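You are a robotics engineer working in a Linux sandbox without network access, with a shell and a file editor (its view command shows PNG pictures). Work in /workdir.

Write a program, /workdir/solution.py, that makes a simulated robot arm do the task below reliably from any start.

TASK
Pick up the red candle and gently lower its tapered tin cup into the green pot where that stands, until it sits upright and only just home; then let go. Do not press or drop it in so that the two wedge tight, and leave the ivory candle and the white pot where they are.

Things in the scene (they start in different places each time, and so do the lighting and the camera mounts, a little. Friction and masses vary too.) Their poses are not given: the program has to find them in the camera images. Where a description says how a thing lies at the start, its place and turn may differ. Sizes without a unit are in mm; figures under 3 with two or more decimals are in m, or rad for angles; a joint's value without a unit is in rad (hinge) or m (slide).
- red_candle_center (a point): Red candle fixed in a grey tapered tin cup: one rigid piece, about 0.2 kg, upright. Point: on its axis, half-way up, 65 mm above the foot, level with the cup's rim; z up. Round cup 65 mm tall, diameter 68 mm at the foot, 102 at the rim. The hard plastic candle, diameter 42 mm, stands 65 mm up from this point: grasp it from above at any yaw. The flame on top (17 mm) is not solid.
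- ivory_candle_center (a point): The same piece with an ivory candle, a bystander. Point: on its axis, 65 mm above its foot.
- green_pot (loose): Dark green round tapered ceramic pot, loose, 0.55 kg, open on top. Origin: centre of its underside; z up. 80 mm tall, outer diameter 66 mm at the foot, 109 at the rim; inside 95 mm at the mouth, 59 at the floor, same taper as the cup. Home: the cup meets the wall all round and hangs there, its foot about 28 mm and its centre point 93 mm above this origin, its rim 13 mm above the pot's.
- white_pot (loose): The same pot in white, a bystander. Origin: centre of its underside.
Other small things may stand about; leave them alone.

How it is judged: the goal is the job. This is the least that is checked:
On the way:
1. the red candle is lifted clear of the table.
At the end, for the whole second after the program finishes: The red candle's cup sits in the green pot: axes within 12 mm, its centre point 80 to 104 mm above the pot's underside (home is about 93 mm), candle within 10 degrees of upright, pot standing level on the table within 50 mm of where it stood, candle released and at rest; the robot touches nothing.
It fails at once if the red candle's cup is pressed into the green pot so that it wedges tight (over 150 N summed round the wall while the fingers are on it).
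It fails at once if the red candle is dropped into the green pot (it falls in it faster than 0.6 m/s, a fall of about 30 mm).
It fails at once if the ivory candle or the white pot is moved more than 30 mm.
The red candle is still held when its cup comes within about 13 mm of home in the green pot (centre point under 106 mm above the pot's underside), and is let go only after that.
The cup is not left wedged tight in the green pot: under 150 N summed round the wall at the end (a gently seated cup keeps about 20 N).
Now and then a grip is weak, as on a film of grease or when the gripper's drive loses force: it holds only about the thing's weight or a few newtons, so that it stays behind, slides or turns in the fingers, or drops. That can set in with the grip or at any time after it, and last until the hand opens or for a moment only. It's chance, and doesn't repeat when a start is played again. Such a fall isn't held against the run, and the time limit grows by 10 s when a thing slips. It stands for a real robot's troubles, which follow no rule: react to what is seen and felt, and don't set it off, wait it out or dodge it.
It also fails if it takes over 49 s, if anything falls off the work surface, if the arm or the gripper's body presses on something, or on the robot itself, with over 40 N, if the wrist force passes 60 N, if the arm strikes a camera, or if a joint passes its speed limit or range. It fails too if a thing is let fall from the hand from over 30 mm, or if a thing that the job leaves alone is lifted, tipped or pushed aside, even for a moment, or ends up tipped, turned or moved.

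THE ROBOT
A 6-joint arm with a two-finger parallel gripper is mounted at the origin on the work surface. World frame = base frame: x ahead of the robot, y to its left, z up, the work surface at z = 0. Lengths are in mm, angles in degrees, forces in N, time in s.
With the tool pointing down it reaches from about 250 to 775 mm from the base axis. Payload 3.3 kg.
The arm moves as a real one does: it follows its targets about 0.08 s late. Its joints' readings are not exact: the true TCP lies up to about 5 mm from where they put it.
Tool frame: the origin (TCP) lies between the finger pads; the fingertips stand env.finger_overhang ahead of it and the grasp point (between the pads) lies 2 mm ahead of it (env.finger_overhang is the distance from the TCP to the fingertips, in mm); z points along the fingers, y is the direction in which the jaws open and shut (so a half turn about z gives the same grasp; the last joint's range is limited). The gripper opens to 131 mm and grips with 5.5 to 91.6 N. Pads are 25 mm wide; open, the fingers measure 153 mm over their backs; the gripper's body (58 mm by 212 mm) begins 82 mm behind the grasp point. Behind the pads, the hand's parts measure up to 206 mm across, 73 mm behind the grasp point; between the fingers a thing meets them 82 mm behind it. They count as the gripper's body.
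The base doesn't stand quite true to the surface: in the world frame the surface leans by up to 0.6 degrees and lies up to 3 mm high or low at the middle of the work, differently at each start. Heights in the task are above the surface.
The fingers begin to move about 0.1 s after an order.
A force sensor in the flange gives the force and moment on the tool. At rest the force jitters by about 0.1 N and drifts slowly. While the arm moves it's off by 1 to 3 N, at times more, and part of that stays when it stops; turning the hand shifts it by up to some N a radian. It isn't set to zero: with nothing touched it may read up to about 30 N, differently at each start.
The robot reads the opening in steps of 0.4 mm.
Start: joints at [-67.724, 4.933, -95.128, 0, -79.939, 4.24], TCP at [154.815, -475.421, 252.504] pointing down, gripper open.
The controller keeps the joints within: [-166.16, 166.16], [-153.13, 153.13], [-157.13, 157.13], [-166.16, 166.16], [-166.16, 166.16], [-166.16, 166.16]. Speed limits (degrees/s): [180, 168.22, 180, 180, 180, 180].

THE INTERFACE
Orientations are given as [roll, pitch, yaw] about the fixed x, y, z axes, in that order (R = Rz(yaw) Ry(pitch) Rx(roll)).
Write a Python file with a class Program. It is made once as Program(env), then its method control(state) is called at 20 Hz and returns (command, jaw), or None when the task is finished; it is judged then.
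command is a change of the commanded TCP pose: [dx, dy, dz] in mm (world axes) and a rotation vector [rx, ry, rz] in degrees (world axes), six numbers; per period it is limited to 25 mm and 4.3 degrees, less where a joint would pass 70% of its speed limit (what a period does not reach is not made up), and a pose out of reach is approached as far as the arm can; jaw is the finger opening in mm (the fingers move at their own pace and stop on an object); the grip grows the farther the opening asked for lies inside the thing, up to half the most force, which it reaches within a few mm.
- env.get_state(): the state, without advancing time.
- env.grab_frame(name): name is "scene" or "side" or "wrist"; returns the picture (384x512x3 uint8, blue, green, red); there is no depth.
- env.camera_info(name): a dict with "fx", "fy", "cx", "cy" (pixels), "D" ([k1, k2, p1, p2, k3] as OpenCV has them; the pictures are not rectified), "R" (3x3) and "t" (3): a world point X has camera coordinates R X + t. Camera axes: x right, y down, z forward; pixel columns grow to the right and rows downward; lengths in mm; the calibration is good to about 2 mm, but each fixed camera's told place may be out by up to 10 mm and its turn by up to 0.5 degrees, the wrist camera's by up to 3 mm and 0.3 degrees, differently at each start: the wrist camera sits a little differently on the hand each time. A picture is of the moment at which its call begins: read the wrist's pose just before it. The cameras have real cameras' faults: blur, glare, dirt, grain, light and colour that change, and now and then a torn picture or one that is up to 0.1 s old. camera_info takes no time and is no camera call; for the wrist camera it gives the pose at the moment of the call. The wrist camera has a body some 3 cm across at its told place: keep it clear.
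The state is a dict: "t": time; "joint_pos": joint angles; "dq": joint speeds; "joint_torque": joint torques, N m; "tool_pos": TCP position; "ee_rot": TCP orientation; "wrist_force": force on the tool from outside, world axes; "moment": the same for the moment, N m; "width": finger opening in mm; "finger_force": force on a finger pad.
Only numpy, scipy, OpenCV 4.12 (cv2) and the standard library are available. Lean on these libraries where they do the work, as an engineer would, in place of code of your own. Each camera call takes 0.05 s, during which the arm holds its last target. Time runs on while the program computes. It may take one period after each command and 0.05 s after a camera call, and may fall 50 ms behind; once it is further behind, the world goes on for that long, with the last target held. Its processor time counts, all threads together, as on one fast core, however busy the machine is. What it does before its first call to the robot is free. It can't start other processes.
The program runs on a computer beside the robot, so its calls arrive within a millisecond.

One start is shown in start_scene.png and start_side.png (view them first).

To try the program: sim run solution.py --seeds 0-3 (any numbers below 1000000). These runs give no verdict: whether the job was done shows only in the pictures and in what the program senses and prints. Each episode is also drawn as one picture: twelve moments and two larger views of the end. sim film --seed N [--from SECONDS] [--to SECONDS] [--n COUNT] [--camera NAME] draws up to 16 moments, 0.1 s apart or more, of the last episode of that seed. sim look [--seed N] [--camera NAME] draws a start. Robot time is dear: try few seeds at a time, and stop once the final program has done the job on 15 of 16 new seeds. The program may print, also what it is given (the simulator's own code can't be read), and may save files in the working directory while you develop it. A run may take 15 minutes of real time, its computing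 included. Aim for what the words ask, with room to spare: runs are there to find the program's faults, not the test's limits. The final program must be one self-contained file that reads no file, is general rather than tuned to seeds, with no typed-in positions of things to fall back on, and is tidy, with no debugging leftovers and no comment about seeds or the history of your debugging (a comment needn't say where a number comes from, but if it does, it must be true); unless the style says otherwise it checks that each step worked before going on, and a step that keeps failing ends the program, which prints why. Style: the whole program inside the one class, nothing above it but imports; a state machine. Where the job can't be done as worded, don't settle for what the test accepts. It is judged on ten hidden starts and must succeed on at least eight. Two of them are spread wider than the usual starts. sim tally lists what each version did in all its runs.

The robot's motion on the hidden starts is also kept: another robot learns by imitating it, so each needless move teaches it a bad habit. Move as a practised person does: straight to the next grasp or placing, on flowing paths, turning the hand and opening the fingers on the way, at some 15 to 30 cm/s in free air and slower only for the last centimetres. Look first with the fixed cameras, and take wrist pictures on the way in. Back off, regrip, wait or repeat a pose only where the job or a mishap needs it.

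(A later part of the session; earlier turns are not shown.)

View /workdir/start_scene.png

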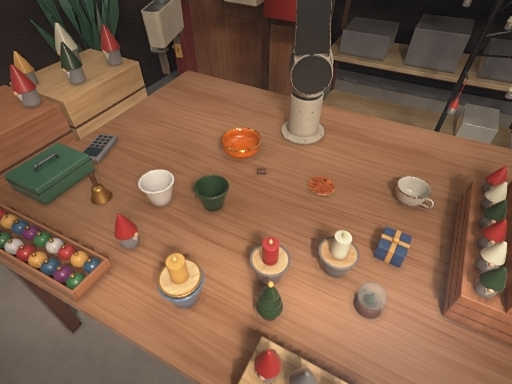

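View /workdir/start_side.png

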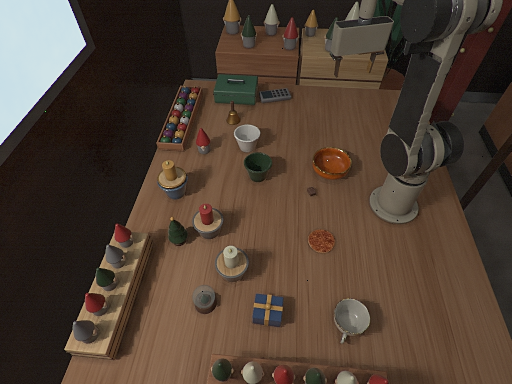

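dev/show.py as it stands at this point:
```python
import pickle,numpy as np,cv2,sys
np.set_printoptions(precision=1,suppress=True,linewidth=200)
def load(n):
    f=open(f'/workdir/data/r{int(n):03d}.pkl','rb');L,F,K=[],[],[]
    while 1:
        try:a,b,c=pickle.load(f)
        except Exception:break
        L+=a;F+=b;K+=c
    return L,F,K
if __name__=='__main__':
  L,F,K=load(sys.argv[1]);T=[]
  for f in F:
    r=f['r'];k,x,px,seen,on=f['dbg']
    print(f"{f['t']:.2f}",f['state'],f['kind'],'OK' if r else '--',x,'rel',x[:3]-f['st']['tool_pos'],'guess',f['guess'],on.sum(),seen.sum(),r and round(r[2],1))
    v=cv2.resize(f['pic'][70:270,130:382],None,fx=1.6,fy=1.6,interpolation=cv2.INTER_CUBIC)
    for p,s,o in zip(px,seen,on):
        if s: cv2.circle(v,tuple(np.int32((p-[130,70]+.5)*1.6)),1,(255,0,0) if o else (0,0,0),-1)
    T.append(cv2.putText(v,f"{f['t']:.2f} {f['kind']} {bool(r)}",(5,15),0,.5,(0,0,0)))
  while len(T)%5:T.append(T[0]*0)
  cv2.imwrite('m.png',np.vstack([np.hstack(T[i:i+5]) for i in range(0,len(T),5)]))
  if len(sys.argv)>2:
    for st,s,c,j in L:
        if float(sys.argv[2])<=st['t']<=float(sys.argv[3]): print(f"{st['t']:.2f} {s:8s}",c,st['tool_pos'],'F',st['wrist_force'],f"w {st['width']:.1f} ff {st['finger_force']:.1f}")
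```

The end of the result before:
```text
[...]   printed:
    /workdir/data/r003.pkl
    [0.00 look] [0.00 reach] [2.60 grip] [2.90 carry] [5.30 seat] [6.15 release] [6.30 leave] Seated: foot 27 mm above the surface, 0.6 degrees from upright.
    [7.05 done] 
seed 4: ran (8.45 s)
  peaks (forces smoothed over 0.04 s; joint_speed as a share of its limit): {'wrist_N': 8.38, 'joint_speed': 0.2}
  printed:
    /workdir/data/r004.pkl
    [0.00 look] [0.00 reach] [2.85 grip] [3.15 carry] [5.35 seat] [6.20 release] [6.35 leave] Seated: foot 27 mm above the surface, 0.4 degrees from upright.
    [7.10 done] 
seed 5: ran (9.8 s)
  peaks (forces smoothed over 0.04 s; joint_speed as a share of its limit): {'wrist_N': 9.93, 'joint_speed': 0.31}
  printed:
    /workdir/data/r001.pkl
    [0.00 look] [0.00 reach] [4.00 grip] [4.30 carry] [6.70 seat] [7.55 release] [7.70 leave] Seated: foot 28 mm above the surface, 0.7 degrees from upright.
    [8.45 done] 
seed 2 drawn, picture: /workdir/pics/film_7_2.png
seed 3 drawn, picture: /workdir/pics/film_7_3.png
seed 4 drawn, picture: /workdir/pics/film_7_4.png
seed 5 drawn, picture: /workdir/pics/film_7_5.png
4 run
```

```bash
cd /workdir; for i in 2 3 1; do python3 dev/show.py $i | cut -c1-150; echo; done; python3 dev/show.py 4 3 6.5
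```

View /workdir/pics/film_7_4.png

```text
2.25 reach candle OK [602.5 -88.8  -4.4  -0.1  -0.2] rel [  69.4   59.5 -235.1] guess [610.8 -82.1   0. ] 72 92 2.1
2.50 reach candle OK [602.  -89.5  -3.6   0.3  -0.1] rel [  22.5   18.  -225.2] guess [602.5 -88.8  -4.4] 173 178 1.3
2.70 reach candle OK [601.9 -89.1  -5.5   0.4   0.1] rel [   2.1    2.5 -196.8] guess [602.1 -89.3  -4. ] 179 179 0.9
2.90 reach candle OK [602.2 -89.   -4.    0.6   0. ] rel [  -0.9    0.3 -157.6] guess [601.9 -89.1  -4.4] 164 169 0.8
3.60 carry candle OK [601.6 -89.3  -3.1  -0.1  -0.7] rel [ -0.6  -0.  -97.4] guess [602.2 -89.3  -3.7] 78 80 0.8
3.95 carry candle OK [598.  -88.9  21.7   1.    0.2] rel [ -0.9   0.1 -97.3] guess [597.9 -88.9  21. ] 80 80 0.7
4.65 carry candle OK [ 596.9 -145.4  157.7    0.9   -0.7] rel [ -0.3   0.2 -97.3] guess [ 597.8 -145.7  156.9] 80 80 0.7
4.65 carry pot OK [ 578.6 -309.1   -7.4    0.1   -0. ] rel [ -18.5 -163.5 -262.4] guess [ 581.9 -292.5   -4.2] 39 60 1.9
4.90 carry candle OK [ 589.7 -213.5  156.5    0.3   -0.9] rel [ -0.4   0.2 -97.5] guess [ 590.5 -213.8  156. ] 76 80 0.8
4.90 carry pot OK [ 579.1 -303.7   -6.4    0.     0. ] rel [ -11.1  -90.  -260.3] guess [ 581.9 -292.5   -4.2] 45 50 1.9
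5.10 carry candle OK [ 585.  -264.2  155.9    0.4   -0.6] rel [ -0.4   0.2 -97.1] guess [ 585.7 -264.5  155.1] 69 80 0.8
5.10 carry pot OK [ 579.  -303.9   -3.7   -0.     0. ] rel [  -6.5  -39.5 -256.8] guess [ 581.9 -292.5   -4.2] 33 33 1.9
5.30 carry candle OK [ 582.1 -292.1  144.1    0.4   -0.4] rel [ -0.5   0.2 -97.5] guess [ 582.7 -292.4  143.6] 69 81 0.9
5.30 carry pot OK [ 578.8 -305.1   -4.3    0.    -0. ] rel [  -3.7  -12.8 -245.9] guess [ 579.  -303.8   -4.2] 23 23 2.0
5.55 carry candle OK [ 579.5 -304.1  103.3    0.4   -0.7] rel [ -0.5   0.3 -97.3] guess [ 580.1 -304.5  102.5] 70 80 0.8
5.55 carry pot OK [ 579.  -305.2   -4.2   -0.     0. ] rel [  -1.    -0.8 -204.8] guess [ 578.9 -304.7   -4.2] 13 13 3.1
7.85 leave candle OK [ 578.2 -305.3   20.5    0.3    0. ] rel [  -1.3    0.5 -179.5] guess [ 578.9 -305.4   23.2] 150 173 1.1

1.65 reach candle OK [ 469.6 -175.4   -5.4    0.    -0.1] rel [  70.8   67.1 -237. ] guess [ 472.  -177.8    0. ] 73 90 2.3
1.90 reach candle OK [ 468.8 -176.4   -5.3    0.2   -0.2] rel [  22.3   21.1 -224.4] guess [ 469.6 -175.4   -5.4] 143 178 1.4
2.10 reach candle OK [ 468.6 -176.4   -6.3    0.4   -0.6] rel [  -0.2    1.3 -194.1] guess [ 469.  -176.1   -5.3] 177 177 0.9
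2.30 reach candle OK [ 468.7 -176.5   -4.8    0.5   -0.6] rel [  -1.1   -0.6 -153.4] guess [ 468.7 -176.3   -5.4] 161 169 0.8
2.95 carry candle OK [ 469.5 -176.6   -3.6    1.1   -0.4] rel [  0.4  -0.9 -97. ] guess [ 469.1 -175.7   -4.5] 80 80 0.7
3.30 carry candle OK [ 465.6 -176.5   21.2    1.     0.2] rel [  0.2  -0.9 -97.2] guess [ 464.5 -175.3   20.4] 81 81 0.7
3.95 carry candle OK [ 453.6 -220.1  153.5    0.9   -0.4] rel [  0.6  -0.8 -97.4] guess [ 453.3 -219.3  152.8] 80 80 0.7
3.95 carry pot OK [ 399.2 -357.2   -9.8    0.1   -0.1] rel [ -53.8 -137.9 -260.7] guess [ 401.7 -353.6   -5.3] 41 60 2.8
4.20 carry candle OK [ 428.5 -282.8  154.8    0.9   -0.5] rel [  0.6  -0.9 -97.2] guess [ 428.2 -282.1  154. ] 73 80 0.8
4.20 carry pot OK [ 399.8 -355.4   -7.9    0.    -0. ] rel [ -28.1  -73.5 -259.9] guess [ 401.7 -353.6   -5.3] 40 45 2.2
4.40 carry candle OK [ 410.1 -329.9  154.     0.8   -0.5] rel [  0.5  -0.9 -97.3] guess [ 409.8 -329.2  153.3] 71 80 0.8
4.40 carry pot OK [ 399.5 -355.2   -5.5    0.     0. ] rel [ -10.   -26.2 -256.8] guess [ 400.6 -354.9   -5.3] 28 28 2.1
4.60 carry candle OK [ 401.9 -355.   142.8    0.7   -0.4] rel [  0.6  -0.9 -97.2] guess [ 401.6 -354.4  142. ] 76 81 0.8
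4.60 carry pot OK [ 398.  -357.    -5.4    0.    -0. ] rel [  -3.2   -2.9 -245.4] guess [ 400.2 -355.    -5.3] 14 14 3.3
4.85 carry candle OK [ 400.4 -355.7  101.5    0.8   -0.7] rel [  0.5  -0.8 -97.1] guess [ 400.1 -355.1  100.7] 72 80 0.8
4.85 carry pot OK [ 398.8 -357.3   -5.4    0.    -0. ] rel [  -1.1   -2.4 -204. ] guess [ 399.2 -355.9   -5.3] 13 13 3.2
7.05 leave candle OK [ 398.6 -356.3   21.4    0.3   -0.5] rel [   0.4   -0.7 -178.5] guess [ 398.9 -356.6   23.1] 159 176 1.1

3.05 reach candle OK [633.4 189.3  -7.    0.   -0. ] rel [  58.7   84.6 -238.1] guess [631.2 183.4   0. ] 36 48 5.9
3.30 reach candle OK [632.5 187.6  -4.3   0.6  -0.2] rel [  18.4   27.7 -225.1] guess [633.4 189.3  -7. ] 141 180 1.6
3.50 reach candle OK [632.8 187.9  -4.3   0.5  -0.1] rel [   1.4    1.4 -189.2] guess [632.7 188.1  -5.7] 178 178 0.9
3.70 reach candle OK [633.1 188.1  -3.4   0.6  -0.2] rel [  -0.9   -0.5 -154.1] guess [632.8 187.9  -4.3] 163 169 0.8
4.35 carry candle OK [632.2 188.8  -2.6   0.8  -0.9] rel [ -0.8   0.6 -97.1] guess [633.  188.3  -3.5] 79 80 0.7
4.65 carry candle OK [628.3 187.4  10.7   0.7  -0.3] rel [ -1.1   0.5 -96.8] guess [628.4 186.6   9.4] 80 81 0.7
5.40 carry candle OK [575.2 196.4 155.8   0.9  -0.7] rel [ -0.8   0.7 -97.2] guess [575.9 195.6 155. ] 79 80 0.7
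5.40 carry pot OK [435.1 215.9  -5.6  -0.   -0.2] rel [-141.    20.2 -258.5] guess [437.  219.4  -4.3] 49 60 2.6
5.65 carry candle OK [507.7 206.1 155.5   0.8  -0.7] rel [ -0.9   0.7 -97.3] guess [508.4 205.4 154.9] 72 80 0.8
5.65 carry pot OK [437.3 215.6  -4.5   0.   -0.1] rel [ -71.4   10.1 -257.3] guess [436.4 218.3  -4.3] 36 37 2.8
5.85 carry candle OK [460.  213.4 155.7   0.9  -0.8] rel [ -0.7   0.8 -97.2] guess [460.7 212.6 154.9] 72 80 0.8
5.85 carry pot OK [436.3 215.2  -4.8  -0.   -0. ] rel [ -24.4    2.7 -257.7] guess [436.6 217.6  -4.3] 23 23 2.4
6.05 carry candle OK [439.1 216.9 142.7   1.1  -1.1] rel [ -0.6   0.8 -96.7] guess [440.2 216.4 141.3] 72 80 0.8
6.05 carry pot OK [434.8 215.8  -4.4   0.   -0. ] rel [  -5.    -0.4 -243.7] guess [436.5 216.6  -4.3] 18 18 2.5
6.30 carry candle OK [437.6 216.4 102.    1.   -1.2] rel [ -0.6   0.8 -97.1] guess [438.7 215.9 101.1] 73 81 0.8
6.30 carry pot OK [435.3 215.6  -4.3   0.    0. ] rel [  -2.9    0.1 -203.4] guess [435.5 216.1  -4.3] 16 16 2.6
8.45 leave candle OK [435.  215.7  23.7   0.6  -0.3] rel [  -1.    0. -177.] guess [435.7 216.4  24.5] 157 174 1.1

1.85 reach candle OK [ 581.1 -212.4   -2.5    0.2   -0. ] rel [  92.2   58.2 -234.2] guess [ 578.1 -217.     0. ] 130 180 1.5
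2.10 reach candle OK [ 583.4 -210.1   -5.2    0.1    0.4] rel [  37.    24.  -228.1] guess [ 581.1 -212.4   -2.5] 112 180 1.4
2.30 reach candle OK [ 581.1 -212.9   -3.1    0.2    0.3] rel [   3.9    1.  -195.9] guess [ 582.5 -211.    -3.9] 161 179 0.9
2.50 reach candle OK [ 580.9 -213.1   -2.     0.1    0.6] rel [  -2.5   -1.9 -157.3] guess [ 581.2 -212.7   -3.1] 163 168 0.8
3.20 carry candle OK [ 581.3 -213.1   -0.7    0.1    0.8] rel [  0.1  -0.2 -96.4] guess [ 581.2 -212.9   -2.2] 79 80 0.7
3.55 carry candle OK [ 577.9 -212.3   24.1    0.2    1.4] rel [ -0.2  -0.1 -96.5] guess [ 577.3 -212.    22.6] 79 80 0.7
4.05 carry candle OK [ 587.2 -205.   147.8    0.     0.6] rel [  0.   -0.1 -97.1] guess [ 587.4 -204.9  146.8] 79 80 0.7
4.05 carry pot OK [655.9 -85.2  -5.2  -0.2   0.2] rel [  68.7  119.7 -250. ] guess [652.6 -87.3  -2.8] 60 60 2.2
4.30 carry candle OK [ 617.3 -152.5  158.8   -0.1    0.4] rel [  0.1  -0.1 -97.4] guess [ 617.6 -152.4  158.2] 70 80 0.8
4.30 carry pot OK [654.1 -89.7  -2.4  -0.    0. ] rel [  36.9   62.6 -258.5] guess [654.  -86.4  -2.8] 28 35 3.8
4.50 carry candle OK [ 642.5 -108.5  156.6   -0.1    0.6] rel [  0.1  -0.1 -97. ] guess [ 642.7 -108.4  155.7] 75 80 0.8
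4.50 carry pot OK [655.  -88.1  -3.4  -0.    0. ] rel [  12.6   20.3 -257.1] guess [654.1 -87.   -2.8] 20 20 3.2
4.70 carry candle OK [654.6 -89.1 143.7   0.1   0.6] rel [  0.1  -0.1 -96.7] guess [654.9 -89.  142.4] 76 80 0.8
4.70 carry pot OK [655.8 -87.2  -2.9   0.    0. ] rel [   1.3    1.9 -243.3] guess [654.4 -87.4  -2.8] 13 13 3.7
4.95 carry candle OK [654.8 -88.4 102.2   0.2   0.8] rel [  0.   -0.1 -96.2] guess [654.9 -88.3 100.4] 75 80 0.8
4.95 carry pot OK [656.5 -86.8  -2.8  -0.   -0. ] rel [   1.7    1.5 -201.2] guess [655.  -87.3  -2.8] 12 12 3.6
7.10 leave candle OK [655.2 -87.2  24.3  -0.1   0.4] rel [  -0.3   -0.3 -178.2] guess [655.7 -87.1  26.8] 162 176 1.1
3.00 grip     [ 581.  -212.9   95.2   -7.     0. ] [ 581.2 -212.2   95.8] F [-1.3 -2.5 -1.7] w 71.0 ff 0.0
3.05 grip     [ 581.  -212.9   95.2   -7.     0. ] [ 581.3 -212.5   95.8] F [-1.5 -2.6 -1.9] w 61.4 ff 0.0
3.10 grip     [ 581.  -212.9   95.2   -7.     0. ] [ 581.2 -212.7   95.8] F [-1.4 -2.7 -1.7] w 50.7 ff 0.0
3.15 carry    [ 581.  -212.9   95.6   -7.     0. ] [ 581.2 -212.8   95.8] F [-0.7 -1.4 -2.9] w 41.5 ff 45.9
3.20 carry    [ 581.  -212.9   98.7   -7.     0. ] [ 581.2 -212.9   95.8] F [-1.3 -2.3 -2.6] w 41.5 ff 45.8
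3.30 carry    [ 581.  -212.9  103.1   -7.     0. ] [ 581.1 -213.    95.8] F [-1.2 -2.3 -2.1] w 41.5 ff 45.8
3.35 carry    [ 581.  -212.9  109.9   -7.     0. ] [ 581.1 -213.1   95.8] F [-0.2 -2.4 -4. ] w 41.5 ff 45.8
3.40 carry    [ 581.  -212.9  118.9   -7.     0. ] [ 579.8 -212.7   96.9] F [-0.3 -2.5 -5.8] w 41.5 ff 45.8
3.45 carry    [ 581.  -212.9  130.    -7.     0. ] [ 578.  -212.2  101.2] F [-0.6 -2.9 -6.5] w 41.5 ff 45.8
3.50 carry    [ 581.  -212.9  149.2   -7.     0. ] [ 577.6 -212.1  109.3] F [-1.9 -2.1 -6.1] w 41.5 ff 45.8
3.55 carry    [ 581.  -212.9  169.4   -7.     0. ] [ 578.1 -212.3  120.6] F [-0.7 -2.9 -6.9] w 41.5 ff 45.8
3.65 carry    [ 581.  -212.9  182.9   -7.     0. ] [ 580.7 -213.1  148. ] F [-0.4 -2.2 -5.7] w 41.5 ff 45.8
3.70 carry    [ 581.  -212.9  196.4   -7.     0. ] [ 580.6 -213.   160. ] F [-1.1 -2.6 -5.3] w 41.5 ff 45.8
3.75 carry    [ 581.2 -212.7  209.6   -7.     0. ] [ 579.6 -212.7  174.2] F [-1.9 -2.4 -3.8] w 41.5 ff 45.8
3.80 carry    [ 581.8 -211.5  221.8   -7.     0. ] [ 580.  -212.9  188.7] F [-1.3 -3.  -3.5] w 41.5 ff 45.8
3.85 carry    [ 583.3 -208.9  232.3   -7.     0. ] [ 580.6 -213.   202.7] F [-1.7 -2.7 -2.8] w 41.5 ff 45.8
3.90 carry    [ 585.9 -204.5  240.7   -7.     0. ] [ 581.1 -213.2  215.8] F [-2.5 -2.9 -4.2] w 41.5 ff 45.8
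3.95 carry    [ 589.5 -198.   246.8   -7.     0. ] [ 581.9 -212.6  227.5] F [-3.2 -4.5 -3. ] w 41.5 ff 45.8
4.00 carry    [ 597.1 -184.8  251.8   -7.     0. ] [ 583.9 -210.   237.2] F [-2.7 -5.6 -2.9] w 41.5 ff 45.8
4.05 carry    [ 606.6 -168.2  253.1   -7.     0. ] [ 587.1 -204.9  244.8] F [-3.5 -6.3 -5.9] w 41.5 ff 45.8
4.15 carry    [ 613.8 -156.2  253.2   -7.     0. ] [ 597.3 -188.6  255.6] F [-3.1 -7.2 -2. ] w 41.5 ff 45.8
4.20 carry    [ 621.  -144.1  253.2   -7.     0. ] [ 602.6 -178.6  256.8] F [-2.4 -5.5 -3.2] w 41.5 ff 45.8
4.25 carry    [ 631.2 -126.5  253.2   -7.     0. ] [ 609.5 -165.6  256.7] F [-2.1 -3.2 -4.9] w 41.5 ff 45.8
4.30 carry    [ 640.2 -110.8  252.8   -7.     0. ] [ 617.2 -152.4  256.2] F [-1.7 -5.1 -6. ] w 41.5 ff 45.8
4.40 carry    [ 645.1 -102.4  251.7   -7.     0. ] [ 631.7 -128.1  255. ] F [-1.1 -4.1 -3.5] w 41.5 ff 45.8
4.45 carry    [650.4 -93.4 247.9  -7.    0. ] [ 636.6 -118.6  254.4] F [-2.4 -3.9 -3.9] w 41.5 ff 45.8
4.50 carry    [653.2 -88.6 240.7  -7.    0. ] [ 642.4 -108.4  253.7] F [-1.4 -2.1 -3. ] w 41.5 ff 45.8
4.60 carry    [654.  -87.5 234.3  -7.    0. ] [650.1 -94.1 249. ] F [-0.1 -1.7 -2.9] w 41.5 ff 45.8
4.65 carry    [654.3 -87.3 222.6  -7.    0. ] [651.6 -91.  245.5] F [-1.4 -1.9 -2.2] w 41.5 ff 45.8
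4.70 carry    [654.4 -87.3 209.9  -7.    0. ] [654.5 -89.  240.4] F [-0.4 -2.  -0.5] w 41.5 ff 45.8
4.80 carry    [654.7 -87.3 201.4  -7.    0. ] [654.8 -88.3 224.6] F [-1.7 -3.5 -2.2] w 41.5 ff 45.8
4.85 carry    [654.9 -87.2 192.9  -7.    0. ] [654.5 -88.3 216.9] F [-0.9 -2.2 -1.1] w 41.5 ff 45.8
4.90 carry    [655.  -87.2 180.2  -7.    0. ] [654.9 -88.3 207.7] F [-0.3 -2.5 -3.6] w 41.5 ff 45.8
4.95 carry    [655.1 -87.2 167.4  -7.    0. ] [654.8 -88.3 198.4] F [-2.5 -2.2 -2.6] w 41.5 ff 45.8
5.05 carry    [655.2 -87.1 159.   -7.    0. ] [654.  -88.2 180.4] F [-2.1 -1.8 -4.4] w 41.5 ff 45.8
5.10 carry    [655.4 -87.1 151.1  -7.    0. ] [654.5 -88.3 173.3] F [-1.2 -1.7 -2.9] w 41.5 ff 45.8
5.15 carry    [655.4 -87.1 144.2  -7.    0. ] [655.5 -88.3 164.9] F [-0.8 -1.3 -3.4] w 41.5 ff 45.8
5.20 carry    [655.4 -87.1 138.6  -7.    0. ] [655.4 -88.3 156.2] F [-1.3 -2.8 -4.5] w 41.5 ff 45.8
5.25 carry    [655.4 -87.1 134.4  -7.    0. ] [655.1 -88.3 148.2] F [-0.7 -2.7 -4.8] w 41.5 ff 45.8
5.30 carry    [655.4 -87.1 131.6  -7.    0. ] [654.8 -88.3 141.3] F [-1.3 -2.2 -4.5] w 41.5 ff 45.8
5.35 seat     [655.4 -87.1 130.1  -7.    0. ] [654.7 -88.1 136. ] F [-2.  -3.  -5.1] w 41.5 ff 45.8
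5.40 seat     [655.4 -87.1 129.   -7.    0. ] [654.7 -87.9 132.4] F [-1.6 -2.5 -4.8] w 41.5 ff 45.8
5.45 seat     [655.4 -87.1 128.4  -7.    0. ] [654.8 -87.7 130.4] F [-1.7 -2.5 -4.8] w 41.5 ff 45.8
5.50 seat     [655.4 -87.1 127.8  -7.    0. ] [655.2 -87.6 129.6] F [-1.2 -2.6 -3.8] w 41.5 ff 45.8
5.55 seat     [655.4 -87.1 127.3  -7.    0. ] [655.5 -87.5 129.3] F [-1.3 -2.6 -3.5] w 41.5 ff 45.8
5.60 seat     [655.4 -87.1 126.7  -7.    0. ] [655.8 -87.4 129.2] F [-1.2 -2.2 -3.3] w 41.5 ff 45.8
5.65 seat     [655.4 -87.1 126.2  -7.    0. ] [656.  -87.3 128.9] F [-1.1 -2.5 -3.4] w 41.5 ff 45.8
5.70 seat     [655.4 -87.1 125.6  -7.    0. ] [656.  -87.3 128.4] F [-1.1 -2.7 -3. ] w 41.5 ff 45.8
5.75 seat     [655.4 -87.1 125.1  -7.    0. ] [655.9 -87.3 127.7] F [-1.2 -2.5 -3.3] w 41.5 ff 45.8
5.80 seat     [655.4 -87.1 124.5  -7.    0. ] [655.8 -87.2 126.9] F [-1.3 -2.7 -3.3] w 41.5 ff 45.8
5.85 seat     [655.4 -87.1 124.   -7.    0. ] [655.7 -87.2 126.1] F [-1.6 -2.6 -3.5] w 41.5 ff 45.8
5.90 seat     [655.4 -87.1 123.4  -7.    0. ] [655.6 -87.2 125.4] F [-1.4 -2.8 -3.3] w 41.5 ff 45.8
5.95 seat     [655.4 -87.1 122.9  -7.    0. ] [655.6 -87.2 124.8] F [-1.5 -2.4 -3.4] w 41.5 ff 45.8
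6.00 seat     [655.5 -86.9 122.3  -7.    0. ] [655.6 -87.2 124.2] F [-0.9 -1.4 -2.8] w 41.5 ff 45.8
6.05 seat     [655.5 -86.8 121.8  -7.    0. ] [655.6 -87.2 123.7] F [-1.2 -1.2 -2.6] w 41.5 ff 45.8
6.10 seat     [655.4 -86.7 121.2  -7.    0. ] [655.6 -87.  123.2] F [-1.8 -1.3 -1. ] w 41.5 ff 45.8
6.15 seat     [655.2 -86.7 122.6  -7.    0. ] [655.6 -87.  122.9] F [-3.1 -3.   5.1] w 41.5 ff 45.8
6.20 release  [655.  -86.8 122.6  -7.    0. ] [655.6 -87.  122.9] F [-3.5 -3.1  6.5] w 41.5 ff 45.8
6.25 release  [655.  -86.8 122.6  -7.    0. ] [655.6 -87.  122.9] F [-3.7 -3.4  6.2] w 41.5 ff 45.8
6.30 release  [655.  -86.8 122.6  -7.    0. ] [655.6 -87.  122.9] F [-3.5 -3.2  6.3] w 41.5 ff 45.8
6.35 leave    [655.  -86.8 122.8  -7.    0. ] [655.5 -87.  122.7] F [-1.2 -3.3 -1.3] w 46.5 ff 0.0
6.40 leave    [655.  -86.8 123.9  -7.    0. ] [655.1 -87.  122.3] F [-1.1 -3.2 -1.4] w 55.7 ff 0.0
6.45 leave    [655.  -86.8 126.8  -7.    0. ] [654.9 -86.9 122.2] F [-1.3 -2.9 -1.9] w 66.4 ff 0.0
6.50 leave    [655.  -86.8 132.   -7.    0. ] [654.9 -86.9 122.2] F [-1.3 -2.8 -1.9] w 72.6 ff 0.0
```

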